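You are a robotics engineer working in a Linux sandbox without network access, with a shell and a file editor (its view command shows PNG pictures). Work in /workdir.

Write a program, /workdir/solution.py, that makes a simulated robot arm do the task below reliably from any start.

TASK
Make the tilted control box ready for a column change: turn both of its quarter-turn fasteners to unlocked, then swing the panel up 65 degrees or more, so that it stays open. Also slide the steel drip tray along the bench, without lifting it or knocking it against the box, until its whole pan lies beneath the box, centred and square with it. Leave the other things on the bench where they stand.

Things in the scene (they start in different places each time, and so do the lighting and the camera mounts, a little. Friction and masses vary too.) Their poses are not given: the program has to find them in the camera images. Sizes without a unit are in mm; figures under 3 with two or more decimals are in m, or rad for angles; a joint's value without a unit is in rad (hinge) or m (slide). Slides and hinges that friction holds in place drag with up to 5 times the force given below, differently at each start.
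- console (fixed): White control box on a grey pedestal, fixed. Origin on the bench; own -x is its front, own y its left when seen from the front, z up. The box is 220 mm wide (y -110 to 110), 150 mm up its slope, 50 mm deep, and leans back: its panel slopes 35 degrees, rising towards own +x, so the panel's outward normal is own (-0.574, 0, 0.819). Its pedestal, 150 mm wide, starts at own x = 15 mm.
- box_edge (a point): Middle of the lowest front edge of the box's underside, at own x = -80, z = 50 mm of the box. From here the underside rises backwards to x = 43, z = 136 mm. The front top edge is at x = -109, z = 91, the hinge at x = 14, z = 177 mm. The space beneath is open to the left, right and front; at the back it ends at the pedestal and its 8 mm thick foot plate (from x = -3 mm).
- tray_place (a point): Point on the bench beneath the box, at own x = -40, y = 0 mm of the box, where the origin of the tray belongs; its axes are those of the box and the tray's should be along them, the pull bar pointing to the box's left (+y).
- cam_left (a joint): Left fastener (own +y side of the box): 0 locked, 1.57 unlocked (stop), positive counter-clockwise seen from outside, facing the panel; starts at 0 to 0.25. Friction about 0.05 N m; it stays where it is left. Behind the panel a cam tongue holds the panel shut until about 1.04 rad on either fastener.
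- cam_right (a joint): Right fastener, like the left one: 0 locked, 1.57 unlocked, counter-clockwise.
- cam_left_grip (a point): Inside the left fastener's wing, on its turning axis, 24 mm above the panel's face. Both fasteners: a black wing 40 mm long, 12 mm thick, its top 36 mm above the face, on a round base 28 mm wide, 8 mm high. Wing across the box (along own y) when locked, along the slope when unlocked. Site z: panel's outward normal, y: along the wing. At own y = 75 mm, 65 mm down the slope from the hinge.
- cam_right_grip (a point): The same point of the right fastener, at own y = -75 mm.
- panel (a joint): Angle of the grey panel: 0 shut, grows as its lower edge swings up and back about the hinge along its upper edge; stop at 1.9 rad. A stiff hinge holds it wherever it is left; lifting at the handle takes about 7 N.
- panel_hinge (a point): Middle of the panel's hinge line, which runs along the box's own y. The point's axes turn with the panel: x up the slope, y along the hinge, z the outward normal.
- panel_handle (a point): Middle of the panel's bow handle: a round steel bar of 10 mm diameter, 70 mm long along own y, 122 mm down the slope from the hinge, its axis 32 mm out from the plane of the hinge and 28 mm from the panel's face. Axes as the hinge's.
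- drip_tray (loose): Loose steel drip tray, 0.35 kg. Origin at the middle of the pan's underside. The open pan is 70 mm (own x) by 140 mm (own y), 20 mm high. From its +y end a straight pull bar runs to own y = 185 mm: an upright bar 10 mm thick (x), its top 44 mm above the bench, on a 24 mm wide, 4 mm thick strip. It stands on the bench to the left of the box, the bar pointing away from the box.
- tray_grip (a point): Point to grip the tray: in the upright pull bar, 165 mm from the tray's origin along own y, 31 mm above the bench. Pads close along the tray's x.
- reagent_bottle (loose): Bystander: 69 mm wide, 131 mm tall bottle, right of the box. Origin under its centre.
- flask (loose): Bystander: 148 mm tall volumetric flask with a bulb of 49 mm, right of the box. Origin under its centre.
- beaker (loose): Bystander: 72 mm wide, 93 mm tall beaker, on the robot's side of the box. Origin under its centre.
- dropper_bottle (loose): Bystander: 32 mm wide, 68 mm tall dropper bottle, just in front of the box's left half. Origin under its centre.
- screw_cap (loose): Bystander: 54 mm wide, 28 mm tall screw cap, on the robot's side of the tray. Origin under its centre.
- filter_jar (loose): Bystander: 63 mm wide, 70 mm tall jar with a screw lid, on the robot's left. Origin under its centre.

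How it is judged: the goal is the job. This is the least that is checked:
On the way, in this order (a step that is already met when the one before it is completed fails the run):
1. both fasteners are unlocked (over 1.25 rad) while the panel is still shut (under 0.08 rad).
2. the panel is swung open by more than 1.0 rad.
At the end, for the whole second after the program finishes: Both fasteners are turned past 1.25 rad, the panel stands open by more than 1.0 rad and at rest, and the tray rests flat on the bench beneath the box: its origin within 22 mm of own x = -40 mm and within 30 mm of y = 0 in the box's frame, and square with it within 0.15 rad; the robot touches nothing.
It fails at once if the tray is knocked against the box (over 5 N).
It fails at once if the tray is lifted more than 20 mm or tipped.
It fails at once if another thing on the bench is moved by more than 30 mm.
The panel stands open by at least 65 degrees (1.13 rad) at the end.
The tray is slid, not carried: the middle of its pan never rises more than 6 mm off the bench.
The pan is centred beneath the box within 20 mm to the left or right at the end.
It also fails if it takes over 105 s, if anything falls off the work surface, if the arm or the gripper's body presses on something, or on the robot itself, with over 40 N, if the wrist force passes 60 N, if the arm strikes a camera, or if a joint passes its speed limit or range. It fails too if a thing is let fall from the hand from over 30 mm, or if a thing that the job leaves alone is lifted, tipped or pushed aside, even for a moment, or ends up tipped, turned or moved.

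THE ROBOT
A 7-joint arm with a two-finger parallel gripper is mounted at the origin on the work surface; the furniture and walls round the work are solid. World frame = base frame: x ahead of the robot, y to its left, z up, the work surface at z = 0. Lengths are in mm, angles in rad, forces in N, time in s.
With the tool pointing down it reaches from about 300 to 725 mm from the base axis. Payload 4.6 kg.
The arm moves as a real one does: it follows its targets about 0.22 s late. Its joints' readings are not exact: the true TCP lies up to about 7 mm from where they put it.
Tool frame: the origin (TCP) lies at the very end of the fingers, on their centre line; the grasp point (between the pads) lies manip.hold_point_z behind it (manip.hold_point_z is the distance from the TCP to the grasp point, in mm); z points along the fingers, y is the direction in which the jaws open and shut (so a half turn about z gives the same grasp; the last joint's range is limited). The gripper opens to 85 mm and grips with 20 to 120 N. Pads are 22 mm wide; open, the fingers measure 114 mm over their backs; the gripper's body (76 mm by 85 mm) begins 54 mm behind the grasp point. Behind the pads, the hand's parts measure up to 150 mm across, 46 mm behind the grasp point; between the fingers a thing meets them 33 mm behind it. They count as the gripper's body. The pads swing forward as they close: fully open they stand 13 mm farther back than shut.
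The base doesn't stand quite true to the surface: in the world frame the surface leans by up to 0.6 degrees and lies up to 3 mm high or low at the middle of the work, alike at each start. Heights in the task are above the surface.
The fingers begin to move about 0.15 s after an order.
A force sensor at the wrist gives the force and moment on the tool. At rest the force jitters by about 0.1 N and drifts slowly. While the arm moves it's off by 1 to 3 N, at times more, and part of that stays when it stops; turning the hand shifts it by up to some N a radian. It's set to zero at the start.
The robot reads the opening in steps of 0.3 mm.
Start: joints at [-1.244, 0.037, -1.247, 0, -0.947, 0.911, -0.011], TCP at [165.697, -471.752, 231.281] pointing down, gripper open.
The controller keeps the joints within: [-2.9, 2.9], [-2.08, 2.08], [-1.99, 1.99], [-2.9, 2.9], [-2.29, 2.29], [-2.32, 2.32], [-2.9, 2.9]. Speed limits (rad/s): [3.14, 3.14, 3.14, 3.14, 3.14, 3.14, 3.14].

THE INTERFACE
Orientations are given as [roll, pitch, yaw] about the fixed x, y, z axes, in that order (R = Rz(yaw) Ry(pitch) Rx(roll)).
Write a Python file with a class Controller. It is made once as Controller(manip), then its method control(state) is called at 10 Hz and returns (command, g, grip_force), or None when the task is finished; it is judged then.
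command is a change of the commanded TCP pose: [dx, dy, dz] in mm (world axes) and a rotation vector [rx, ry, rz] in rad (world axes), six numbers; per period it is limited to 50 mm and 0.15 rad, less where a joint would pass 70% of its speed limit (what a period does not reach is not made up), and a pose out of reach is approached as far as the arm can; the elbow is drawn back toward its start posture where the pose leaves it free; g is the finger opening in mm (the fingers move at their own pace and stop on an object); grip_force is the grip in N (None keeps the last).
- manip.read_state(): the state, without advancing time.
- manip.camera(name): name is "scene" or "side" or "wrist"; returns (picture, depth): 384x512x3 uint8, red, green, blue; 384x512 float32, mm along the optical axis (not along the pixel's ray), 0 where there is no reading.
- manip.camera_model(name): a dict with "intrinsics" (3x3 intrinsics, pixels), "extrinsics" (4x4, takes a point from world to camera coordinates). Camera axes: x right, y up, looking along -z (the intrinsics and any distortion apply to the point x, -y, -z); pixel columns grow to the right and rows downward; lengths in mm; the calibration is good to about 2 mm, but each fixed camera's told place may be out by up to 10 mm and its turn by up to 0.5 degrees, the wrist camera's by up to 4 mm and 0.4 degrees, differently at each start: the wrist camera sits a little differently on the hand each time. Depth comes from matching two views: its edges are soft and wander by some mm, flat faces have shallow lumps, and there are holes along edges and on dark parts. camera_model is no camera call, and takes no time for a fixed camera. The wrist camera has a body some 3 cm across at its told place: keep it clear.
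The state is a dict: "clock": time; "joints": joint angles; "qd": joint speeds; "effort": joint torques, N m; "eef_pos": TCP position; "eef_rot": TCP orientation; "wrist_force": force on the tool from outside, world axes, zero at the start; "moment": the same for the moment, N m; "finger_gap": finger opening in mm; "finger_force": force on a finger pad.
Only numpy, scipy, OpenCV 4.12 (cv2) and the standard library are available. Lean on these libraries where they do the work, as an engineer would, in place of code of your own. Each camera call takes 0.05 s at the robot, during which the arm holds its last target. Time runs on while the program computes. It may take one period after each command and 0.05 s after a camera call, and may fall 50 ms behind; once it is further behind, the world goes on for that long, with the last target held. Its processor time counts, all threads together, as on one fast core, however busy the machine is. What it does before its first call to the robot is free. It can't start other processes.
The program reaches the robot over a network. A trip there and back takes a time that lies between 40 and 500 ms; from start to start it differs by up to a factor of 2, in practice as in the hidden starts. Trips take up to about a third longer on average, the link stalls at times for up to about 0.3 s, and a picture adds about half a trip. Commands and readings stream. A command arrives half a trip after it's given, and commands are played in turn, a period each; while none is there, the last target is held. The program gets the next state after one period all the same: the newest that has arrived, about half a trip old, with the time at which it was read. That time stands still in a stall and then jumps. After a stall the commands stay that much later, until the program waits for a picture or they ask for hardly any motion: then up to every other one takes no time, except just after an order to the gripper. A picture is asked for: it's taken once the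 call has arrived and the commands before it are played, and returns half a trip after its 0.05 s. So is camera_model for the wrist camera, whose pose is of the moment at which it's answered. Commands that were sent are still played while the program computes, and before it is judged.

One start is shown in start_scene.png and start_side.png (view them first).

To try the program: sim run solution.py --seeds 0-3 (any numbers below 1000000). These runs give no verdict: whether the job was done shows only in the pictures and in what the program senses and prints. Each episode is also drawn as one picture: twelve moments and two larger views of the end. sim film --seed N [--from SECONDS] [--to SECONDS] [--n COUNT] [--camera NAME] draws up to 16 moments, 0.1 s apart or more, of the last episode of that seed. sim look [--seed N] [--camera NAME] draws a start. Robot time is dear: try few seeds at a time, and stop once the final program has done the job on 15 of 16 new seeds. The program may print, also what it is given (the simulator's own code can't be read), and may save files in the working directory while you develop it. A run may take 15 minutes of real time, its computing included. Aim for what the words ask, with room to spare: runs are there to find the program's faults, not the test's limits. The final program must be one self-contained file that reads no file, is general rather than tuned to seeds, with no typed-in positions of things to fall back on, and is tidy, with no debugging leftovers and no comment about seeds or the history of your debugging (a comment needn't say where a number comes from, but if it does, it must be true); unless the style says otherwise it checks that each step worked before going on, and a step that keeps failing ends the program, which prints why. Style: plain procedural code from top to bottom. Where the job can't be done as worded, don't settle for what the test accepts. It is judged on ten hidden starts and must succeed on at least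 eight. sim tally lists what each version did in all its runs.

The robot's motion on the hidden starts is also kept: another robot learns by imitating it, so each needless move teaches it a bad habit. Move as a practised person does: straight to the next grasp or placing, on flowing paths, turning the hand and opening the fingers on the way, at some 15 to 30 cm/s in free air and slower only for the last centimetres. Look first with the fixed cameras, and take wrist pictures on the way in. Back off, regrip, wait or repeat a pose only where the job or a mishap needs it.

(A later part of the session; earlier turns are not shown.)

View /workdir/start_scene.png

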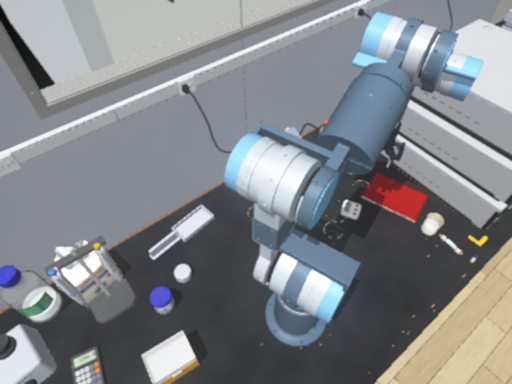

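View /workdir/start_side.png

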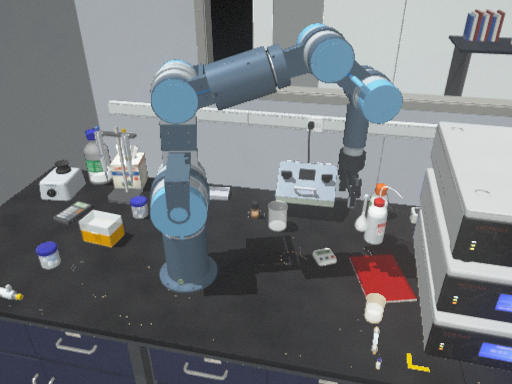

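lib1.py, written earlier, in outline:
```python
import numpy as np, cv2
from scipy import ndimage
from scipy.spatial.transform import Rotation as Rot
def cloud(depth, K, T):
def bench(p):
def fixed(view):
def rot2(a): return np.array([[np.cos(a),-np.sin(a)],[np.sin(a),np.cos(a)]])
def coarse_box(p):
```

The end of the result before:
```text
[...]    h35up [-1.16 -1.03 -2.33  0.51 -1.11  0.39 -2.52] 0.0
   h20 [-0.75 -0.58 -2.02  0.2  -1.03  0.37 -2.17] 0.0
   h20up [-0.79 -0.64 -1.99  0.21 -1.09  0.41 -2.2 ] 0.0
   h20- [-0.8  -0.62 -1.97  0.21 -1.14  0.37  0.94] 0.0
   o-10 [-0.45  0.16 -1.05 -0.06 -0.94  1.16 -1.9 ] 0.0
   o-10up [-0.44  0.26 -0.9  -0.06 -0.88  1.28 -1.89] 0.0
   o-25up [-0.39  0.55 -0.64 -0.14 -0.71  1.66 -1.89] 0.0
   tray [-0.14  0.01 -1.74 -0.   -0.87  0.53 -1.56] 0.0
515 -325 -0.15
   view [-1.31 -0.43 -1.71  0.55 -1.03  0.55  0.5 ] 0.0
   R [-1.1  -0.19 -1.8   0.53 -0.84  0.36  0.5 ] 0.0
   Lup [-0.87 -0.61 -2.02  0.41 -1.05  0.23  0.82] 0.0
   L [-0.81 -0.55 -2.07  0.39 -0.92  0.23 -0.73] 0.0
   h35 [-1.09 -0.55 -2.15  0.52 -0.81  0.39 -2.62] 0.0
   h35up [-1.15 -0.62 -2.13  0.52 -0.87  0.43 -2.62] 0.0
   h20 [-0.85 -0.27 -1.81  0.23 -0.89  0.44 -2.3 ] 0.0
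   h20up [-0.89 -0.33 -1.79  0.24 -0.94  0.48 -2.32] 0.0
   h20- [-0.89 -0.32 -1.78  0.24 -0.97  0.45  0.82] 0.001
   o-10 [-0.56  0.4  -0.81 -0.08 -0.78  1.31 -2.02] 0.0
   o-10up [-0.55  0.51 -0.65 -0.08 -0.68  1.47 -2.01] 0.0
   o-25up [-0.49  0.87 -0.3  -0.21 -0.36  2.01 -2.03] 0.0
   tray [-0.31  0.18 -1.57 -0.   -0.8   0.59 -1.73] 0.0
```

```bash
cd /workdir; cat > t2.py <<'E'
from lib1 import *
import pickle,glob
def pose(st):
    T=np.eye(4); T[:3,:3]=Rot.from_euler('xyz',st['eef_rot']).as_matrix(); T[:3,3]=st['eef_pos']; return T
def calib(view,st):
    rgb,d,m=view; K=m['intrinsics']
    M=np.linalg.inv(pose(st))@np.linalg.inv(m['extrinsics'])
    P=cloud(d,K,M); half=st['finger_gap']/2
    near=(d>0)&(P[...,2]<10)&(P[...,2]>-60)
    p=P[near&(P[...,2]>-42)&(P[...,2]<-22)]
    f=p[np.abs(p[:,0])<5]; ys=[np.median(f[(f[:,1]*s>half-6)&(f[:,1]*s<half+6),1]) for s in(-1,1)]
    dy=np.mean(ys); w=(ys[1]-ys[0])/2
    a=np.abs(p[:,1]-dy)-w; xs=[np.median(p[(a>2)&(a<5)&(p[:,0]>3)&(p[:,1]*s>0),0]) for s in(-1,1)]
    x=np.mean(xs)
    r=P[near]-M[:3,3]; q=M[:3,3]+r*((x-M[0,3])/r[:,0])[:,None]
    a=np.abs(q[:,1]-dy)-w; z=q[(a>1)&(a<5)&(q[:,2]>-35),2]
    tip=-35+(np.percentile(z,95)+35)/.95
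    return M,np.array([x,dy,tip]),w,xs
if __name__=='__main__':
  for f in sorted(glob.glob('data/*.pkl')):
    d=pickle.load(open(f,'rb')); M,c,w,xs=calib(d['wrist'],d['state']); print(f,c.round(2),round(w,2),np.round(xs,2),M[:3,3].round(2))
    for v in d.get('views',[]):
        M,c,w,xs=calib(v[:3],v[3]); print('     ',c.round(2),round(w,2),np.round(xs,2),M[:3,3].round(2))
E
python3 t2.py
```

```text
data/s0.pkl [  9.13  -1.6  -17.81] 42.72 [9.05 9.21] [  83.48    1.86 -142.28]
data/s1.pkl [ 11.08   1.25 -18.56] 42.79 [11.06 11.09] [  83.48    1.86 -142.28]
data/s2.pkl [  8.36   2.45 -17.93] 42.8 [8.28 8.43] [  83.47    1.86 -142.27]
data/s3.pkl [  7.8    1.56 -17.55] 42.75 [7.95 7.65] [  83.48    1.86 -142.27]
data/s4.pkl [ 11.26   0.97 -14.54] 42.74 [11.14 11.38] [  83.47    1.86 -142.27]
data/s5.pkl [ 13.33   1.91 -15.43] 42.67 [13.44 13.21] [  83.48    1.86 -142.27]
data/w0.pkl [  9.13  -1.6  -17.81] 42.72 [9.05 9.21] [  83.48    1.86 -142.28]
      [  9.06  -1.6  -17.51] 42.49 [8.91 9.21] [  83.43    1.86 -142.25]
      [  9.01  -1.67 -17.69] 42.49 [8.92 9.09] [  83.43    1.85 -142.25]
      [  8.99  -1.64 -17.07] 42.56 [8.88 9.11] [  83.42    1.86 -142.24]
      [  9.    -1.64 -17.77] 42.52 [8.94 9.05] [  83.43    1.86 -142.25]
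      [  9.03  -1.57 -17.75] 42.54 [8.93 9.13] [  83.43    1.85 -142.25]
      [  8.96  -1.66 -17.3 ] 42.5 [8.87 9.04] [  83.44    1.85 -142.25]
      [  9.09  -1.61 -17.24] 42.5 [8.94 9.24] [  83.42    1.86 -142.24]
data/w1.pkl [  8.36   2.45 -17.93] 42.8 [8.28 8.43] [  83.47    1.86 -142.27]
      [  8.34   2.34 -17.99] 42.67 [8.35 8.33] [  83.43    1.86 -142.25]
      [  8.42   2.4  -18.05] 42.64 [8.38 8.45] [  83.43    1.86 -142.25]
      [  8.39   2.46 -18.  ] 42.74 [8.38 8.41] [  83.44    1.86 -142.25]
      [  8.4    2.39 -18.01] 42.65 [8.36 8.44] [  83.43    1.86 -142.25]
      [  8.44   2.44 -18.07] 42.73 [8.37 8.5 ] [  83.43    1.86 -142.25]
      [  8.37   2.4  -18.03] 42.66 [8.32 8.42] [  83.43    1.86 -142.25]
      [  8.38   2.42 -17.98] 42.56 [8.3  8.47] [  83.43    1.86 -142.25]
data/w2.pkl [  7.8    1.56 -17.55] 42.75 [7.95 7.65] [  83.48    1.86 -142.27]
      [  7.65   1.47 -16.7 ] 42.51 [7.78 7.51] [  83.43    1.86 -142.24]
      [  7.63   1.52 -16.69] 42.55 [7.81 7.46] [  83.43    1.86 -142.24]
      [  7.68   1.45 -16.14] 42.58 [7.83 7.53] [  83.43    1.86 -142.24]
      [  7.59   1.47 -16.61] 42.54 [7.73 7.46] [  83.43    1.85 -142.24]
      [  7.67   1.5  -16.75] 42.52 [7.83 7.51] [  83.43    1.86 -142.24]
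      [  7.7    1.42 -16.78] 42.49 [7.87 7.52] [  83.44    1.86 -142.24]
      [  7.68   1.49 -16.14] 42.58 [7.84 7.52] [  83.43    1.86 -142.23]
```

```bash
cd /workdir; cat > t3.py <<'E'
from t2 import *
N=np.array([-.574,0,.819]); U=np.array([.819,0,.574]); H=np.array([14,0,177.])
rows=[]
for k in range(3):
    d=pickle.load(open(f'data/w{k}.pkl','rb')); M,c,_,_=calib(d['wrist'],d['state']); M[:3,3]+=np.array([11,0,-16])-c
    b=d['box']; F=np.eye(4); Rb=Rot.from_euler('z',b[2]); F[:3,:3]=(Rb*Rot.from_euler('y',-SLOPE)).as_matrix(); F[:3,3]=np.r_[b[1],0]+Rb.apply(H)
    row=[]
    for i in (0,1,2,3):
        rgb,dep,m,st=d['views'][i]; K=m['intrinsics']; G=F.copy()
        for tol in (25,8,3,2):
            P=cloud(dep,K,np.linalg.inv(G)@pose(st)@M)
            p=P[(dep>0)&(P[...,0]>-140)&(P[...,0]<-10)&(abs(P[...,1])<100)&(abs(P[...,2])<tol)]
            a=np.linalg.lstsq(np.c_[p[:,:2],np.ones(len(p))],p[:,2],rcond=None)[0]
            D=np.eye(4); D[:3,:3]=Rot.from_rotvec([a[1],-a[0],0]).as_matrix(); D[2,3]=a[2]; G=G@D
        print(k,i,G[:3,2].round(4),'slope',np.degrees(np.arccos(G[2,2])).round(2),'az',np.arctan2(-G[1,2],-G[0,2]).round(3),(np.linalg.inv(G)@F@[-75,0,0,1])[2].round(2),p[:,2].std().round(2))
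        u,v=np.meshgrid(np.arange(25,-175,-.5),np.arange(130,-130,-.5),indexing='ij')
        def samp(im,h):
            q=np.stack([u,v,u*0+h,u*0+1],-1)@(np.linalg.inv(pose(st)@M)@G).T
            return cv2.remap(im,(K[0,2]+K[0,0]*q[...,0]/-q[...,2]).astype('f4'),(K[1,2]-K[1,1]*q[...,1]/-q[...,2]).astype('f4'),cv2.INTER_LINEAR)
        o=samp(rgb,0)[...,::-1].copy()
        P=cloud(dep,K,np.linalg.inv(G)@pose(st)@M); 
        for p in P[(dep>0)&(P[...,2]>24)&(P[...,2]<42)]:
            r,cc=int(round((25-p[0])*2)),int(round((130-p[1])*2))
            if 0<=r<400 and 0<=cc<520: o[r,cc]=(0,0,255) if p[2]>34.5 else (0,255,0)
        row.append(o)
        for s in (-1,1):
            p=P[(dep>0)&(P[...,2]>30)&(P[...,2]<42)&(np.hypot(P[...,0]+65,P[...,1]-75*s)<38)]
            if len(p)>30: print('    wing',s,len(p),p.mean(0).round(1),np.median(p[:,2]).round(1),np.percentile(p[:,:2],[3,97],axis=0).mean(0).round(1))
        p=P[(dep>0)&(P[...,2]>26)&(P[...,2]<42)&(abs(P[...,0]+122)<25)&(abs(P[...,1])<50)]
        print('    handle',len(p),p.mean(0).round(1),np.percentile(p[:,2],80).round(1),np.percentile(p[:,:2],[3,97],axis=0).mean(0).round(1))
    rows.append(np.hstack(row))
cv2.imwrite('pics/a.png',np.vstack(rows))
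E
python3 t3.py
```

View /workdir/pics/a.png

```text
0 0 [-0.578  -0.0324  0.8154] slope 35.37 az 0.056 -5.33 0.74
    wing -1 838 [-63.7 -68.7  35.3] 35.7 [-63.7 -68.1]
    wing 1 512 [-64.   79.4  34.9] 35.3 [-64.1  80.8]
    handle 1035 [-120.     3.5   31.5] 32.9 [-120.4    5.5]
0 1 [-0.5776 -0.0327  0.8156] slope 35.35 az 0.057 -5.26 0.7
    wing -1 1233 [-63.9 -69.3  35.2] 35.5 [-63.9 -68.1]
    handle 1525 [-120.4    2.2   31.5] 32.8 [-121.1    5.1]
0 2 [-0.576  -0.0326  0.8168] slope 35.23 az 0.057 -5.97 0.72
    wing -1 1489 [-61.8 -65.8  34.9] 35.4 [-62.6 -65.8]
    wing 1 1154 [-61.7  80.2  34.8] 35.3 [-62.5  81.7]
    handle 1885 [-118.4    8.1   31.1] 32.7 [-119.9    8. ]
0 3 [-0.5748 -0.0289  0.8178] slope 35.13 az 0.05 -5.74 0.73
    wing -1 1092 [-64.8 -63.4  34.9] 35.4 [-64.3 -64.8]
    wing 1 1917 [-65.4  83.8  35.2] 35.5 [-65.1  83.4]
    handle 2062 [-121.1   11.5   31.8] 33.0 [-121.2    9.5]
1 0 [-0.5771  0.0922  0.8115] slope 35.76 az -0.158 0.71 0.74
    wing -1 810 [-51.3 -77.4  35.2] 35.6 [-51.5 -76.4]
    wing 1 489 [-54.8  71.5  34.9] 35.3 [-54.9  72.3]
    handle 1049 [-109.7   -5.6   31.6] 33.0 [-110.    -3.3]
1 1 [-0.5768  0.0915  0.8118] slope 35.73 az -0.157 0.77 0.71
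    wing -1 1183 [-52.2 -77.6  35.1] 35.5 [-52.1 -76.4]
    handle 1494 [-110.2   -5.8   31.6] 33.0 [-110.7   -3.8]
1 2 [-0.5732  0.0864  0.8148] slope 35.43 az -0.15 -0.12 0.72
    wing -1 1176 [-50.3 -73.2  34.9] 35.4 [-50.5 -73.8]
    wing 1 1133 [-54.   75.3  34.9] 35.5 [-54.   74.9]
    handle 1748 [-108.6   -0.4   31.3] 32.8 [-109.9   -0.5]
1 3 [-0.5668  0.0935  0.8185] slope 35.06 az -0.164 0.41 0.72
    wing -1 784 [-55.4 -70.7  35.1] 35.5 [-54.9 -73.1]
    wing 1 1765 [-58.   75.8  35.2] 35.6 [-57.7  75.4]
    handle 1909 [-112.4    2.3   31.9] 33.1 [-112.3    0.6]
2 0 [-0.5693  0.0834  0.8179] slope 35.12 az -0.145 -7.7 0.75
    wing -1 840 [-67.  -90.   35.2] 35.6 [-66.8 -89.8]
    wing 1 502 [-68.3  55.8  34.9] 35.4 [-67.8  58.3]
    handle 1063 [-123.9  -15.    31.5] 32.8 [-124.5  -14. ]
2 1 [-0.5696  0.0824  0.8178] slope 35.14 az -0.144 -7.38 0.7
    wing -1 1351 [-67.  -91.2  35.2] 35.6 [-67.1 -90.3]
    wing 1 66 [-66.9  41.5  31.9] 32.0 [-66.8  41.6]
    handle 1506 [-123.8  -15.    31.5] 32.8 [-124.6  -14.2]
2 2 [-0.5735  0.0862  0.8147] slope 35.45 az -0.149 -8.42 0.71
    wing -1 1278 [-64.1 -87.4  34.7] 35.2 [-64.7 -87.5]
    wing 1 1283 [-65.1  59.6  35. ] 35.4 [-65.7  59.7]
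    handle 1732 [-121.2  -13.4   31.1] 32.6 [-122.2  -13.5]
2 3 [-0.5749  0.084   0.8139] slope 35.52 az -0.145 -8.33 0.72
    wing -1 951 [-67.4 -85.4  34.8] 35.3 [-67.4 -87.2]
    wing 1 1748 [-68.5  62.6  35.2] 35.5 [-68.4  62. ]
    handle 1919 [-123.9  -10.3   31.8] 32.9 [-124.   -11.6]
```

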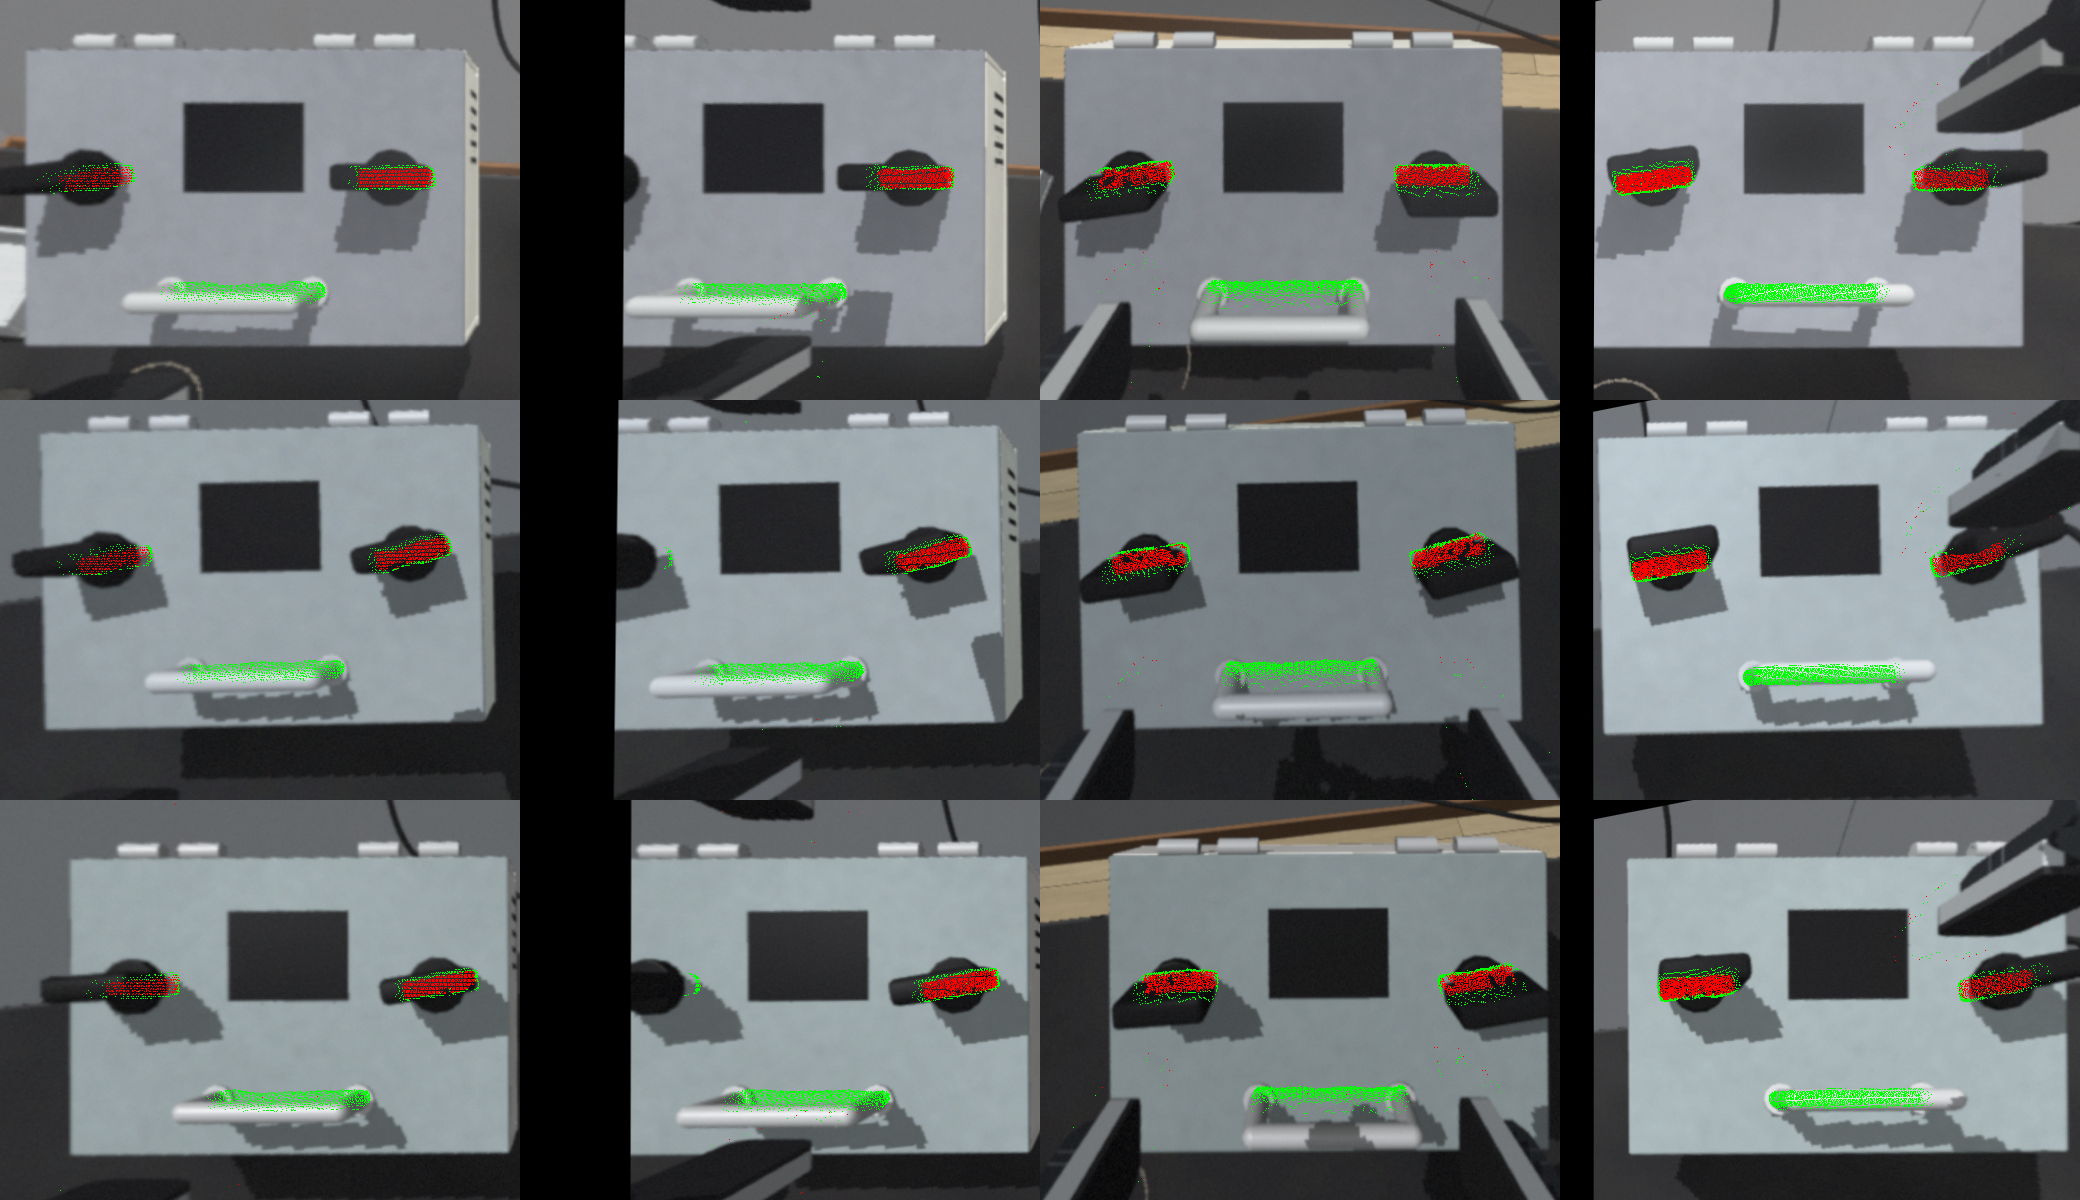

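```bash
cd /workdir; cat > solution.py <<'E'
"""Unlock and open the control box's panel, then slide the drip tray beneath the box.

Lengths are in mm, angles in rad, forces in N. A pose is a 4x4 matrix. The job is the
generator `do_job`, which yields one robot command per period.
"""
from types import SimpleNamespace

import cv2
import numpy as np
from scipy import ndimage
from scipy.optimize import least_squares
from scipy.spatial.transform import Rotation

PERIOD = 0.1
TRIES = 3

# The panel's frame: origin on the hinge, x up the slope, y to the left, z outward.
SLOPE = np.radians(35)
HINGE = (14, 0, 177)
FACE = 4                      # height of the panel's face over the hinge
WING_X = -65
WING_Y = {"right": -75, "left": 75}
WING_THICKNESS = 12
HANDLE = (-122, 0, 32)
BAR_THICKNESS = 10            # the panel's handle and the tray's pull bar
OUTLINES = [(-149.2, -0.8, 109.5), (-72.3, -27.5, 30)]  # panel, display: x from, x to, half width

UNLOCKED = 1.55               # just short of the fasteners' stop
OPEN = np.radians(78)
TRAY_X = -46                  # a little in front of the nominal place, to clear the foot plate
TRAY_GRIP = (0, 165, 33)
TRAY_LEAN = np.radians(10)    # the hand leans away from the box to clear the open panel

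# The open finger pads as the wrist camera should see them, in the tool frame.
PAD_SIDE_X = 11
PAD_TIP_Z = -16

WIDE_OPEN = 85
APPROACH_GAP = 34
FAST = 260                    # mm/s in free air
NEAR = 130                    # mm/s next to things
TURN_RATE = 1.3               # rad/s


class StepFailed(Exception):
    """A step did not have the effect that it should have."""


# ---------------------------------------------------------------- geometry

def shift(x, y, z):
    pose = np.eye(4)
    pose[:3, 3] = x, y, z
    return pose


def turn(axes, angles):
    pose = np.eye(4)
    pose[:3, :3] = Rotation.from_euler(axes, angles).as_matrix()
    return pose


def apply(pose, points):
    return points @ pose[:3, :3].T + pose[:3, 3]


def into(pose, points):
    return (points - pose[:3, 3]) @ pose[:3, :3]


def rotation_between(start, end):
    return Rotation.from_matrix(end[:3, :3] @ start[:3, :3].T).as_rotvec()


def hand(spin):
    """The tool pointing along a frame's -z, its camera side turned `spin` from the frame's x."""
    return turn("xz", [np.pi, spin])


def panel_of(box):
    return box @ shift(*HINGE) @ turn("y", -SLOPE)


def box_of(panel):
    return panel @ np.linalg.inv(panel_of(np.eye(4)))


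# ---------------------------------------------------------------- perception

def unproject(depth, intrinsics):
    """The pixels that have a depth, as points in the camera's frame."""
    rows, cols = np.nonzero(depth > 0)
    z = depth[rows, cols].astype(float)
    x = (cols - intrinsics[0, 2]) / intrinsics[0, 0] * z
    y = (intrinsics[1, 2] - rows) / intrinsics[1, 1] * z
    return np.column_stack([x, y, -z])


def fit_plane(frame, points, bands):
    """Move `frame` so that its xy plane lies on the points, taken from ever thinner bands."""
    for band in bands:
        local = into(frame, points)
        local = local[np.abs(local[:, 2]) < band]
        if len(local) < 200:
            raise StepFailed("a flat surface is not where it was expected")
        design = np.column_stack([local[:, :2], np.ones(len(local))])
        a, b, c = np.linalg.lstsq(design, local[:, 2], rcond=None)[0]
        frame = frame @ shift(0, 0, c) @ turn("xy", [np.arctan(b), -np.arctan(a)])
    return frame


def fixed_view(manip, name):
    """A fixed camera's points in front of the robot, z over the bench, and their brightness."""
    picture, depth = manip.camera(name)
    model = manip.camera_model(name)
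    points = into(model["extrinsics"], unproject(depth, model["intrinsics"]))
    grey = cv2.cvtColor(picture, cv2.COLOR_RGB2GRAY)[depth > 0]
    reach = np.hypot(points[:, 0], points[:, 1])
    keep = (points[:, 0] > 0) & (reach > 200) & (reach < 800)
    points, grey = points[keep], grey[keep]
    bench = fit_plane(np.eye(4), points[::7], (25, 10, 5))
    points[:, 2] = into(bench, points)[:, 2]
    return points, grey


def best_match(points, offsets_x, yaws, template, cell):
    """Search a top view of the points for a template; return its score and level pose."""
    best_score, best_pose = -np.inf, None
    for yaw in yaws:
        xy = into(turn("z", yaw), points)[:, :2]
        xy[:, 0] -= offsets_x
        corner = xy.min(axis=0)
        index = np.rint((xy - corner) / cell).astype(int)
        grid = np.zeros(index.max(axis=0) + 1, np.float32)
        np.add.at(grid, tuple(index.T), 1)
        scores = cv2.filter2D(grid, -1, template, borderType=cv2.BORDER_CONSTANT)
        peak = np.unravel_index(scores.argmax(), scores.shape)
        if scores[peak] > best_score:
            best_score = scores[peak]
            best_pose = turn("z", yaw) @ shift(*(corner + cell * np.array(peak)), 0)
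    return best_score, best_pose


def thin_out(points, cell):
    keys = np.floor(points / cell) @ [1, 1e3, 1e6]
    return points[np.unique(keys, return_index=True)[1]]


def find_box(points):
    """Rough pose of the box: the points of its sloping panel vote for its origin."""
    points = thin_out(points[(points[:, 2] > 95) & (points[:, 2] < 175)], 6)
    if len(points) < 300:
        raise StepFailed("the box is not in view")
    own_x = HINGE[0] + (points[:, 2] - HINGE[2] - FACE) / np.tan(SLOPE)
    template = np.outer([0.5, 1, 1, 1, 0.5], np.ones(45)).astype(np.float32)
    score, box = best_match(points, own_x, np.arange(-0.75, 0.76, 0.03), template, 5)
    if score < 300:
        raise StepFailed("the box is not in view")
    return box


def find_tray(points, grey, box):
    """Rough pose of the tray: its bright outline on the dark bench, left of the box."""
    local = into(box, points)
    beside = (np.abs(local[:, 0] - TRAY_X) < 200) & (local[:, 1] > 115) & (local[:, 1] < 650)
    beside &= (local[:, 2] > -15) & (local[:, 2] < 55)
    steel = local[beside & (grey > 1.5 * np.median(grey[beside]) + 10)]
    if len(steel) < 200:
        raise StepFailed("the tray is not in view")
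    x, y = np.mgrid[-60:61:5, -210:211:5]
    shape = ((np.abs(x) <= 35) & (np.abs(y) <= 70)) | ((np.abs(x) <= 12) & (y > 0) & (y <= 185))
    template = np.where(shape, 1, -0.5 * ndimage.binary_dilation(shape, iterations=4))
    score, tray = best_match(thin_out(steel * [1, 1, 0], 5), 0, np.arange(-0.6, 0.61, 0.04),
                             template.astype(np.float32), 5)
    if score < 150:
        raise StepFailed("the tray is not in view")
    return box @ tray


def mount_error(points, mount, gap):
    """How far the open finger pads appear from their known place in the tool frame."""
    points = apply(mount, points[points[:, 2] > -200])
    points = points[(points[:, 2] > -42) & (points[:, 2] < 10)]
    middle = points[points[:, 2] < -22]
    inner = middle[(np.abs(middle[:, 0]) < 5) & (np.abs(np.abs(middle[:, 1]) - gap / 2) < 7)]
    faces = [inner[inner[:, 1] * side > 0, 1] for side in (-1, 1)]
    if min(map(len, faces)) < 30:
        raise StepFailed("the wrist camera does not see the finger pads")
    y = np.mean([np.median(face) for face in faces])

    def on_pad_side(some):
        return some[np.abs(np.abs(some[:, 1] - y) - gap / 2 - 3.3) < 1.7]

    x = np.median(on_pad_side(middle[middle[:, 0] > 3])[:, 0])
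    # Depth is soft at the tips, so they are found where the rays meet the pads' side.
    rays = points - mount[:3, 3]
    z = on_pad_side(mount[:3, 3] + rays * (x - mount[0, 3]) / rays[:, :1])[:, 2]
    tip = -35 + (np.percentile(z[z > -35], 95) + 35) / 0.95
    return np.array([x - PAD_SIDE_X, y, tip - PAD_TIP_Z])


def snap_to_outlines(view, face):
    """Slide and turn `face` in its plane until the panel's outlines lie on edges in the picture."""
    spots, normals = [], []
    for low, high, half in OUTLINES:
        for part in np.linspace(0.08, 0.92, 20):
            x, y = low + part * (high - low), (2 * part - 1) * half
            spots += [(low, y, 0), (high, y, 0), (x, -half, 0), (x, half, 0)]
            normals += [(1, 0, 0), (1, 0, 0), (0, 1, 0), (0, 1, 0)]
    spots, normals = np.array(spots), np.array(normals)
    design = np.column_stack([normals[:, :2], np.cross(spots, normals)[:, 2]])
    for reach in (7, 3):
        steps = np.arange(-reach, reach + 0.1, 0.25)
        probes = spots[:, None] + steps[:, None] * normals[:, None]
        probes = into(view.camera, apply(face, probes)) * [1, -1, -1] @ view.intrinsics.T
        pixels = (probes[..., :2] / probes[..., 2:]).astype(np.float32)
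        colours = cv2.remap(view.picture.astype(np.float32), pixels, None, cv2.INTER_LINEAR)
        slopes = ndimage.gaussian_filter1d(colours, 2.5, axis=1, order=1, mode="nearest")
        found = steps[np.linalg.norm(slopes, axis=2).argmax(axis=1)]
        fit = least_squares(lambda move: design @ move - found, np.zeros(3), jac=lambda _: design.copy(),
                            loss="cauchy", f_scale=0.7, x_scale=[1, 1, 0.01])
        face = face @ shift(*fit.x[:2], 0) @ turn("z", fit.x[2])
    if np.mean(np.abs(fit.fun) < 1.2) < 0.5:
        raise StepFailed("the panel's outline does not fit the picture")
    return face


def long_axis(points):
    """Direction in which points are drawn out, counter-clockwise from y."""
    spread = np.cov(points[:, :2].T)
    return 0.5 * np.arctan2(-2 * spread[0, 1], spread[1, 1] - spread[0, 0])


def locate_panel(view, guess):
    """Pose of the shut panel and the angle of each fastener, from a wrist view."""
    face = guess @ shift(0, 0, FACE)
    local = into(face, view.points)
    points = view.points[(np.abs(local[:, 0] + 75) < 100) & (np.abs(local[:, 1]) < 140)
                         & (np.abs(local[:, 2]) < 70)]
    local = into(face, points)
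    central = (np.abs(local[:, 0] + 75) < 60) & (np.abs(local[:, 1]) < 90)
    face = fit_plane(face, points[central][::5], (30, 10, 4, 2))

    local = into(face, points)
    flat = local[np.abs(local[:, 2]) < 2.5, :2]
    flat = cv2.minAreaRect(flat.astype(np.float32))
    skew = (np.radians(flat[2]) + np.pi / 4) % (np.pi / 2) - np.pi / 4
    face = face @ shift(*flat[0], 0) @ turn("z", skew) @ shift(73, 0, 0)
    face = snap_to_outlines(view, face)

    local = into(face, points)
    angles = {}
    for side, y in WING_Y.items():
        top = local[(local[:, 2] > 30) & (np.hypot(local[:, 0] - WING_X, local[:, 1] - y) < 24)]
        if len(top) < 40:
            raise StepFailed(f"the {side} fastener is not in view")
        angles[side] = np.clip((long_axis(top) + np.pi / 4) % np.pi - np.pi / 4, 0, np.pi / 2)
    return face @ shift(0, 0, -FACE), angles


def measure_swing(view, panel):
    """The panel's opening angle: the commonest direction of points round its hinge."""
    local = into(panel, view.points)
    radius = np.hypot(local[:, 0], local[:, 2])
    on_face = (np.abs(local[:, 1]) < 100) & (radius > 40) & (radius < 145)
    angles = np.arctan2(local[on_face, 2], -local[on_face, 0]) - FACE / radius[on_face]
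    counts, edges = np.histogram(angles, np.arange(-0.105, 1.95, 0.01))
    counts = ndimage.gaussian_filter1d(counts.astype(float), 2)
    if counts.max() < 100:
        raise StepFailed("the panel is not in view")
    return max(0.0, edges[counts.argmax()] + 0.005)


def locate_tray(view, guess):
    """Pose of the tray, from its pull bar in a wrist view."""
    local = into(guess, view.points)
    points = view.points[(np.abs(local[:, 0]) < 70) & (local[:, 1] > 30) & (local[:, 1] < 260)]
    tray = fit_plane(guess, points[::5], (15, 5, 2))
    local = into(tray, points)
    raised = points[(local[:, 2] > 35) & (local[:, 2] < 50)]
    for half_width in (40, 12, 8):
        bar = into(tray, raised)
        bar = bar[np.abs(bar[:, 0]) < half_width]
        if len(bar) < 200:
            raise StepFailed("the tray's pull bar is not in view")
        tray = tray @ shift(*bar[:, :2].mean(axis=0), 0) @ turn("z", long_axis(bar))
    start, end = np.percentile(into(tray, raised)[:, 1], [0.5, 99.5])
    if not 70 < end - start < 135:
        raise StepFailed("what was seen is not the tray's pull bar")
    return tray @ shift(0, end - 183, 0)


# ---------------------------------------------------------------- motion

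def measured_pose(state):
    return shift(*state["eef_pos"]) @ turn("xyz", state["eef_rot"])


def command(arm, pose):
    step = np.concatenate([pose[:3, 3] - arm.target[:3, 3], rotation_between(arm.target, pose)])
    arm.target = pose
    return step, arm.gap, arm.grip


def plan(start, legs):
    """One pose per period along legs of (pose, speed), with ramps and rounded corners."""
    poses = [start] + [pose for pose, _ in legs]
    times = [0.0]
    for before, (pose, speed) in zip(poses, legs):
        times.append(times[-1] + max(np.linalg.norm(pose[:3, 3] - before[:3, 3]) / speed,
                                     np.linalg.norm(rotation_between(before, pose)) / TURN_RATE,
                                     1e-3))
    knots = np.array([[*pose[:3, 3], *Rotation.from_matrix(pose[:3, :3]).as_quat()]
                      for pose in poses])
    for before, knot in zip(knots, knots[1:]):
        knot[3:] *= np.sign(knot[3:] @ before[3:])
    count = int(np.ceil(times[-1] / PERIOD))
    clock = np.arange(-2, count + 4) * times[-1] / count
    samples = np.column_stack([np.convolve(np.interp(clock, times, column), np.ones(4) / 4, "valid")
                               for column in knots.T])
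    path = np.tile(np.eye(4), (len(samples), 1, 1))
    path[:, :3, 3] = samples[:, :3]
    path[:, :3, :3] = Rotation.from_quat(samples[:, 3:]).as_matrix()
    return path


def move(arm, legs, force_limit=25):
    """Follow the legs, and stop if the hand meets more than the given force."""
    tare = arm.state["wrist_force"]
    for pose in plan(arm.target, legs):
        if np.linalg.norm(arm.state["wrist_force"] - tare) > force_limit:
            raise StepFailed("the hand met too much resistance")
        yield command(arm, pose)


def arrive(arm, tolerance):
    """Hold the target until the arm has caught up with it."""
    for _ in range(20):
        if np.linalg.norm(arm.state["eef_pos"] - arm.target[:3, 3]) < tolerance:
            return
        yield command(arm, arm.target)
    arm.target = measured_pose(arm.state)
    raise StepFailed("the arm did not reach its target")


def look(arm):
    """Take a wrist picture as the arm comes to rest."""
    yield from arrive(arm, 5)
    picture, depth = arm.manip.camera("wrist")
    state = arm.manip.read_state()
    points = unproject(depth, arm.intrinsics)
    if not arm.calibrated:
        arm.mount = shift(*-mount_error(points, arm.mount, state["finger_gap"])) @ arm.mount
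        arm.calibrated = True
    camera = measured_pose(state) @ arm.mount
    return SimpleNamespace(picture=picture, points=apply(camera, points), camera=camera,
                           intrinsics=arm.intrinsics)


def holds(arm, thickness):
    return abs(arm.state["finger_gap"] - thickness) < 2.5 and arm.state["finger_force"] > 5


def grasp(arm, thickness, force):
    arm.gap, arm.grip = 0, force
    for _ in range(25):
        yield command(arm, arm.target)
        if holds(arm, thickness):
            return
    raise StepFailed(f"the fingers stopped at {arm.state['finger_gap']:.0f} mm, not {thickness} mm")


def release(arm):
    gap = arm.state["finger_gap"]
    arm.gap = APPROACH_GAP
    for _ in range(20):
        if arm.state["finger_gap"] > min(gap + 1, APPROACH_GAP - 2):
            return
        yield command(arm, arm.target)
    raise StepFailed("the fingers did not open")


def backed_off(pose, distance):
    return pose @ shift(0, 0, -distance)


def retry(arm, name, attempt):
    """Run `attempt(first)` until it works, letting go and backing off after each failure."""
    for count in range(TRIES):
        try:
            return (yield from attempt(count == 0))
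        except StepFailed as failure:
            print(f"{name}, try {count + 1}: {failure}")
            yield from release(arm)
            yield from move(arm, [(backed_off(arm.target, 60), NEAR)], force_limit=np.inf)
    raise StepFailed(f"{name} failed {TRIES} times")


# ---------------------------------------------------------------- the job

def survey_panel(arm, scene):
    """Look at the whole panel from the line of approach to the right fastener."""
    arm.gap = WIDE_OPEN
    viewpoint = scene.panel @ shift(WING_X, -60, 175) @ hand(-np.pi / 2)
    yield from move(arm, [(viewpoint, FAST)])
    view = yield from look(arm)
    scene.panel, scene.wings = locate_panel(view, scene.panel)


def unlock(arm, scene, side, first):
    """Take a fastener's wing between the pads and turn it to unlocked."""
    if not first:
        yield from survey_panel(arm, scene)

    def on_wing(angle):
        return scene.panel @ shift(WING_X, WING_Y[side], FACE + 15) @ hand(angle - np.pi / 2)

    grip = on_wing(scene.wings[side])
    arm.gap = APPROACH_GAP
    yield from move(arm, way_out(arm, scene) + [(backed_off(grip, 48), FAST), (grip, NEAR)])
    yield from grasp(arm, WING_THICKNESS, 25)
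    yield from move(arm, [(on_wing(UNLOCKED), NEAR)], force_limit=40)
    if not holds(arm, WING_THICKNESS):
        raise StepFailed("the wing slipped in the fingers")
    yield from release(arm)


def way_out(arm, scene):
    """The leg that draws the fingers off a wing, if they are still down at the panel."""
    height = into(scene.panel, arm.target[:3, 3])[2] - FACE
    return [(backed_off(arm.target, 63 - height), NEAR)] if height < 45 else []


def on_handle(panel, swing):
    """The hand on the handle. It turns less than the panel; the round bar turns in the pads."""
    lean = np.radians(20) - 0.58 * swing
    return (panel @ turn("y", swing) @ shift(*HANDLE) @ turn("y", lean) @ shift(0, 0, -12)
            @ hand(np.pi / 2))


def open_panel(arm, scene, first):
    """Take the handle and carry it round the hinge."""
    swing = 0.0
    if not first:
        swing = measure_swing((yield from look(arm)), scene.panel)
    grip = on_handle(scene.panel, swing)
    arm.gap = 28
    yield from move(arm, way_out(arm, scene) + [(backed_off(grip, 45), FAST), (grip, NEAR)])
    yield from grasp(arm, BAR_THICKNESS, 70)
    arc = [(on_handle(scene.panel, angle), 90) for angle in np.linspace(swing, OPEN, 20)[1:]]
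    yield from move(arm, arc, force_limit=50)
    yield from arrive(arm, 6)
    if not holds(arm, BAR_THICKNESS):
        raise StepFailed("the handle slipped from the fingers")
    yield from release(arm)


def on_tray(arm, tray):
    return (tray @ shift(*TRAY_GRIP) @ turn("x", -TRAY_LEAN) @ hand(np.pi / 2)
            @ shift(0, 0, arm.manip.hold_point_z))


def place_tray(arm, scene, first):
    """Take the pull bar, line the tray up beside the box, and slide it beneath."""
    box = box_of(scene.panel)
    legs = [(backed_off(on_tray(arm, scene.tray), 130), FAST)]
    if first:
        above = backed_off(arm.target, 45)
        legs = [(above, NEAR), (shift(*130 * box[:3, 1]) @ above, FAST)] + legs
    yield from move(arm, legs)
    scene.tray = locate_tray((yield from look(arm)), scene.tray)
    grip = on_tray(arm, scene.tray)
    yield from move(arm, [(backed_off(grip, 45), FAST), (grip, NEAR)])
    yield from grasp(arm, BAR_THICKNESS, 35)

    start = into(box, scene.tray[:3, 3])
    lined_up = box @ shift(TRAY_X - 4, min(205, 0.8 * start[1]), start[2])
    end = box @ shift(TRAY_X, 0, start[2])
    yield from move(arm, [(on_tray(arm, lined_up), 110), (on_tray(arm, end), 130)])
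    yield from arrive(arm, 3)
    if not holds(arm, BAR_THICKNESS):
        raise StepFailed("the pull bar slipped from the fingers")
    yield from release(arm)
    yield from move(arm, [(backed_off(arm.target, 70), NEAR)])


def do_job(arm):
    manip = arm.manip
    arm.target = measured_pose(arm.state)
    model = manip.camera_model("wrist")
    arm.intrinsics = model["intrinsics"]
    arm.mount = np.linalg.inv(model["extrinsics"] @ arm.target)
    try:
        box = find_box(fixed_view(manip, "side")[0])
        tray = find_tray(*fixed_view(manip, "scene"), box)
        scene = arm.scene = SimpleNamespace(panel=panel_of(box), tray=tray, wings=None)
        yield from retry(arm, "finding the panel", lambda first: survey_panel(arm, scene))
        for side in ("right", "left"):
            yield from retry(arm, f"unlocking the {side} fastener",
                             lambda first: unlock(arm, scene, side, first))
        yield from retry(arm, "opening the panel", lambda first: open_panel(arm, scene, first))
        yield from retry(arm, "placing the tray", lambda first: place_tray(arm, scene, first))
        print("Done: fasteners unlocked, panel open, tray beneath the box.")
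    except StepFailed as failure:
        print(f"Stopped: {failure}.")


class Controller:
    def __init__(self, manip):
        self.arm = SimpleNamespace(manip=manip, state=None, gap=WIDE_OPEN, grip=20, calibrated=False)
        self.job = do_job(self.arm)

    def control(self, state):
        self.arm.state = state
        return next(self.job, None)
E
cat > t4.py <<'E'
from solution import *
import pickle,time,glob
class M:
    def __init__(s,d): s.d=d
    def camera(s,n): return s.d[n][:2]
    def camera_model(s,n): return s.d[n][2]
def sh(T): return np.r_[T[:3,3].round(1),Rotation.from_matrix(T[:3,:3]).as_euler('xyz').round(3)].tolist()
for f in sorted(glob.glob('data/[sw]*.pkl')):
    d=pickle.load(open(f,'rb')); m=M(d); t=time.process_time()
    box=find_box(fixed_view(m,'side')[0]); tray=find_tray(*fixed_view(m,'scene'),box)
    print(f,sh(box),sh(tray),round(time.process_time()-t,3))
    if 'views' not in d: continue
    K=d['wrist'][2]['intrinsics']; mount=np.linalg.inv(d['wrist'][2]['extrinsics']@measured_pose(d['state']))
    for i,(rgb,dep,_,st) in enumerate(d['views']):
        t=time.process_time(); p=unproject(dep,K)
        if i==0: e=mount_error(p,mount,st['finger_gap']); print(e); mount=shift(*-e)@mount
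        c=measured_pose(st)@mount; v=SimpleNamespace(picture=rgb,points=apply(c,p),camera=c,intrinsics=K)
        try:
            if i in(0,2,3): P,a=locate_panel(v,panel_of(box)); print('  ',i,sh(P),a,measure_swing(v,P),round(time.process_time()-t,3))
            if i>4:
                T=locate_tray(v,tray); l=into(T,v.points); w=l[(abs(abs(l[:,0])-22)<8)&(l[:,2]>6)&(l[:,2]<18)&(l[:,1]>50)&(l[:,1]<90)]
                print('  ',i,sh(T),np.median(w[:,1]),round(time.process_time()-t,3))
        except StepFailed as e: print(i,e)
E
OMP_NUM_THREADS=1 python3 t4.py
```

```text
data/s0.pkl [495.0, -242.9, 0.0, 0.0, 0.0, 0.09] [457.8, 29.5, 0.0, 0.0, 0.0, -0.03] 1.722
data/s1.pkl [487.0, -317.8, 0.0, 0.0, 0.0, -0.03] [452.3, 32.2, 0.0, 0.0, 0.0, -0.07] 1.623
data/s2.pkl [487.4, -307.8, 0.0, 0.0, 0.0, -0.18] [462.0, 59.3, 0.0, 0.0, 0.0, 0.1] 1.651
data/s3.pkl [498.8, -298.2, 0.0, 0.0, 0.0, -0.15] [461.1, 61.3, 0.0, 0.0, 0.0, -0.15] 1.635
data/s4.pkl [504.3, -283.2, 0.0, 0.0, 0.0, -0.12] [455.4, 27.9, 0.0, 0.0, 0.0, -0.12] 1.608
data/s5.pkl [497.3, -248.5, 0.0, 0.0, 0.0, -0.06] [446.9, 25.6, 0.0, 0.0, 0.0, -0.14] 1.642
data/w0.pkl [499.7, -243.2, 0.0, 0.0, 0.0, 0.09] [459.0, 30.7, 0.0, 0.0, 0.0, 0.01] 1.707
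[-1.86618014 -1.60497826 -1.48284212]
   0 [511.8, -234.1, 179.5, -0.016, -0.618, 0.084] {'right': np.float64(0.00901257782872611), 'left': np.float64(0.11166824153985633)} 0.0 0.123
   2 [511.8, -233.8, 180.1, -0.015, -0.616, 0.082] {'right': np.float64(0.006131252191311165), 'left': np.float64(0.14260231432578963)} 0.0 0.112
   3 [511.5, -238.9, 179.3, -0.017, -0.614, 0.08] {'right': np.float64(0.01208552920007877), 'left': np.float64(0.13524975145839568)} 0.0 0.129
   5 [459.0, 31.7, 3.4, 0.004, -0.013, -0.025] 67.80144846692798 0.062
   6 [458.0, 32.1, 3.2, 0.006, -0.012, -0.029] 68.27407973264638 0.084
data/w1.pkl [490.3, -303.0, 0.0, 0.0, 0.0, -0.18] [463.6, 63.6, 0.0, 0.0, 0.0, 0.1] 1.59
[-2.59297761  2.33936185 -2.01414515]
   0 [514.8, -312.5, 180.8, -0.013, -0.625, -0.136] {'right': np.float64(0.20574846787221768), 'left': np.float64(0.17066415360319676)} 0.0 0.091
   2 [505.6, -310.1, 174.4, -0.01, -0.619, -0.134] {'right': np.float64(0.25068766606426696), 'left': np.float64(0.1098022883980575)} 0.0 0.1
   3 [513.8, -311.8, 179.1, -0.018, -0.613, -0.133] {'right': np.float64(0.1872182092951047), 'left': np.float64(0.15351826608029462)} 0.0 0.096
   5 [473.6, 66.9, 3.3, 0.004, -0.008, 0.1] 67.37450281477645 0.053
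   6 [475.1, 68.3, 3.2, 0.005, -0.01, 0.103] 67.07594049000825 0.057
data/w2.pkl [498.6, -294.3, 0.0, 0.0, 0.0, -0.15] [460.7, 63.0, 0.0, 0.0, 0.0, -0.15] 1.676
[-3.30722174  1.47858632 -0.68304279]
   0 [505.5, -309.5, 179.5, -0.013, -0.614, -0.124] {'right': np.float64(0.18320529363168225), 'left': np.float64(0.07232659702379174)} 0.0 0.097
   2 [506.2, -309.5, 181.3, -0.017, -0.619, -0.121] {'right': np.float64(0.18653651740411448), 'left': np.float64(0.05858486777269445)} 0.0 0.097
   3 [505.6, -309.0, 180.8, -0.012, -0.621, -0.124] {'right': np.float64(0.17133236819463327), 'left': np.float64(0.08516548727536288)} 0.0 0.101
   5 [468.6, 53.4, 3.1, 0.008, -0.015, -0.173] 68.1047333841451 0.055
   6 [468.7, 54.5, 2.8, 0.01, -0.017, -0.172] 67.58641175624223 0.076
```

```bash
cd /workdir; python3 - <<'E'
s=open('solution.py').read()
old=s[s.index("    local = into(face, points)\n    flat = "):s.index("    face = snap_to_outlines(view, face)")]
new='''    face = face @ turn("z", -np.arctan2(face[2, 1], face[2, 0]) * -1)  # y level

    local = into(face, points)
    x, y = np.mgrid[-90:91:3, -126:127:3]
    template = np.where((np.abs(x) <= 75) & (np.abs(y) <= 110), 1, -1).astype(np.float32)
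    _, middle = best_match(thin_out(local[np.abs(local[:, 2]) < 2.5] * [1, 1, 0], 3), 0, [0], template, 3)
    face = face @ middle @ shift(75, 0, 0)
'''.replace("-np.arctan2(face[2, 1], face[2, 0]) * -1","np.arctan2(face[2, 1], face[2, 0])")
s=s.replace("\n"+old,new)
s=s.replace("    box = box_of(scene.panel)\n","    box = box_of(scene.panel)\n")
s=s.replace('''    return panel @ np.linalg.inv(panel_of(np.eye(4)))''','''    """The level frame of the box that carries this panel."""
    middle = (-75, 0, 0)
    yaw = turn("z", np.arctan2(-panel[0, 1], panel[1, 1]))
    return shift(*apply(panel, middle) - apply(yaw @ panel_of(np.eye(4)), middle)) @ yaw''')
open('solution.py','w').write(s)
E
OMP_NUM_THREADS=1 python3 -m cProfile -s tottime t4.py | head -50
```

```text
data/s0.pkl [495.0, -242.9, 0.0, 0.0, 0.0, 0.09] [457.8, 29.5, 0.0, 0.0, 0.0, -0.03] 1.696
data/s1.pkl [487.0, -317.8, 0.0, 0.0, 0.0, -0.03] [452.3, 32.2, 0.0, 0.0, 0.0, -0.07] 1.604
data/s2.pkl [487.4, -307.8, 0.0, 0.0, 0.0, -0.18] [462.0, 59.3, 0.0, 0.0, 0.0, 0.1] 1.605
data/s3.pkl [498.8, -298.2, 0.0, 0.0, 0.0, -0.15] [461.1, 61.3, 0.0, 0.0, 0.0, -0.15] 1.58
data/s4.pkl [504.3, -283.2, 0.0, 0.0, 0.0, -0.12] [455.4, 27.9, 0.0, 0.0, 0.0, -0.12] 1.577
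data/s5.pkl [497.3, -248.5, 0.0, 0.0, 0.0, -0.06] [446.9, 25.6, 0.0, 0.0, 0.0, -0.14] 1.612
data/w0.pkl [499.7, -243.2, 0.0, 0.0, 0.0, 0.09] [459.0, 30.7, 0.0, 0.0, 0.0, 0.01] 1.685
[-1.86618014 -1.60497826 -1.48284212]
   0 [511.8, -234.1, 179.6, -0.016, -0.618, 0.084] {'right': np.float64(0.008716918322206224), 'left': np.float64(0.11137258203333644)} 0.0 0.151
   2 [511.8, -233.8, 180.1, -0.014, -0.616, 0.081] {'right': np.float64(0.006781006672953893), 'left': np.float64(0.14325206880743235)} 0.0 0.135
   3 [511.2, -234.1, 179.2, -0.018, -0.614, 0.082] {'right': np.float64(0.0), 'left': np.float64(0.13150767634724359)} 0.0 0.127
   5 [459.0, 31.7, 3.4, 0.004, -0.013, -0.025] 67.80144846692798 0.067
   6 [458.0, 32.1, 3.2, 0.006, -0.012, -0.029] 68.27407973264638 0.119
data/w1.pkl [490.3, -303.0, 0.0, 0.0, 0.0, -0.18] [463.6, 63.6, 0.0, 0.0, 0.0, 0.1] 1.655
[-2.59297761  2.33936185 -2.01414515]
   0 [514.9, -312.5, 180.8, -0.013, -0.625, -0.137] {'right': np.float64(0.20586864147748551), 'left': np.float64(0.1707843272084646)} 0.0 0.122
   2 [514.8, -311.3, 181.0, -0.01, -0.619, -0.133] {'right': np.float64(0.25414095339773257), 'left': np.float64(0.1519167907681871)} 0.0 0.114
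   3 [513.8, -311.8, 179.0, -0.018, -0.613, -0.133] {'right': np.float64(0.18727892000006618), 'left': np.float64(0.15357897678525623)} 0.0 0.122
   5 [473.6, 66.9, 3.3, 0.004, -0.008, 0.1] 67.37450281477645 0.066
   6 [475.1, 68.3, 3.2, 0.005, -0.01, 0.103] 67.07594049000825 0.067
data/w2.pkl [498.6, -294.3, 0.0, 0.0, 0.0, -0.15] [460.7, 63.0, 0.0, 0.0, 0.0, -0.15] 1.789
[-3.30722174  1.47858632 -0.68304279]
   0 [505.5, -309.5, 179.4, -0.013, -0.614, -0.124] {'right': np.float64(0.18306715608527524), 'left': np.float64(0.07218845947738473)} 0.0 0.098
   2 [506.2, -309.5, 181.3, -0.016, -0.619, -0.122] {'right': np.float64(0.18762100939581372), 'left': np.float64(0.0596693597643938)} 0.0 0.11
   3 [505.6, -309.0, 180.8, -0.012, -0.621, -0.125] {'right': np.float64(0.1718019274049114), 'left': np.float64(0.08563504648564124)} 0.0 0.108
   5 [468.6, 53.4, 3.1, 0.008, -0.015, -0.173] 68.1047333841451 0.055
   6 [468.7, 54.5, 2.8, 0.01, -0.017, -0.172] 67.58641175624223 0.061
         666939 function calls (649125 primitive calls) in 17.676 seconds

   Ordered by: internal time

   ncalls  tottime  percall  cumtime  percall filename:lineno(function)
      747   13.004    0.017   13.004    0.017 {filter2D}
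     1005    0.642    0.001    0.642    0.001 solution.py:67(into)
      747    0.348    0.000    0.348    0.000 {method 'at' of 'numpy.ufunc' objects}
       39    0.258    0.007    0.528    0.014 solution.py:93(unproject)
       27    0.220    0.008   14.104    0.522 solution.py:129(best_match)
       42    0.209    0.005    0.209    0.005 solution.py:63(apply)
     2865    0.183    0.000    0.183    0.000 {method 'reduce' of 'numpy.ufunc' objects}
       18    0.180    0.010    0.701    0.039 solution.py:115(fixed_view)
      156    0.167    0.001    0.169    0.001 _shape_base_impl.py:628(column_stack)
        9    0.158    0.018    0.699    0.078 solution.py:237(locate_panel)
     1286    0.142    0.000    0.212    0.000 solution.py:57(turn)
      505    0.103    0.000    0.103    0.000 {built-in method marshal.loads}
       39    0.096    0.002    0.096    0.002 {method 'nonzero' of 'numpy.ndarray' objects}
    91/88    0.090    0.001    0.097    0.001 {built-in method _imp.create_dynamic}
        9    0.080    0.009    0.155    0.017 solution.py:265(measure_swing)
      108    0.051    0.000    0.059    0.001 _linalg.py:2442(lstsq)
        6    0.050    0.008    0.177    0.030 solution.py:278(locate_tray)
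     2821    0.047    0.000    0.047    0.000 {built-in method numpy.zeros}
```

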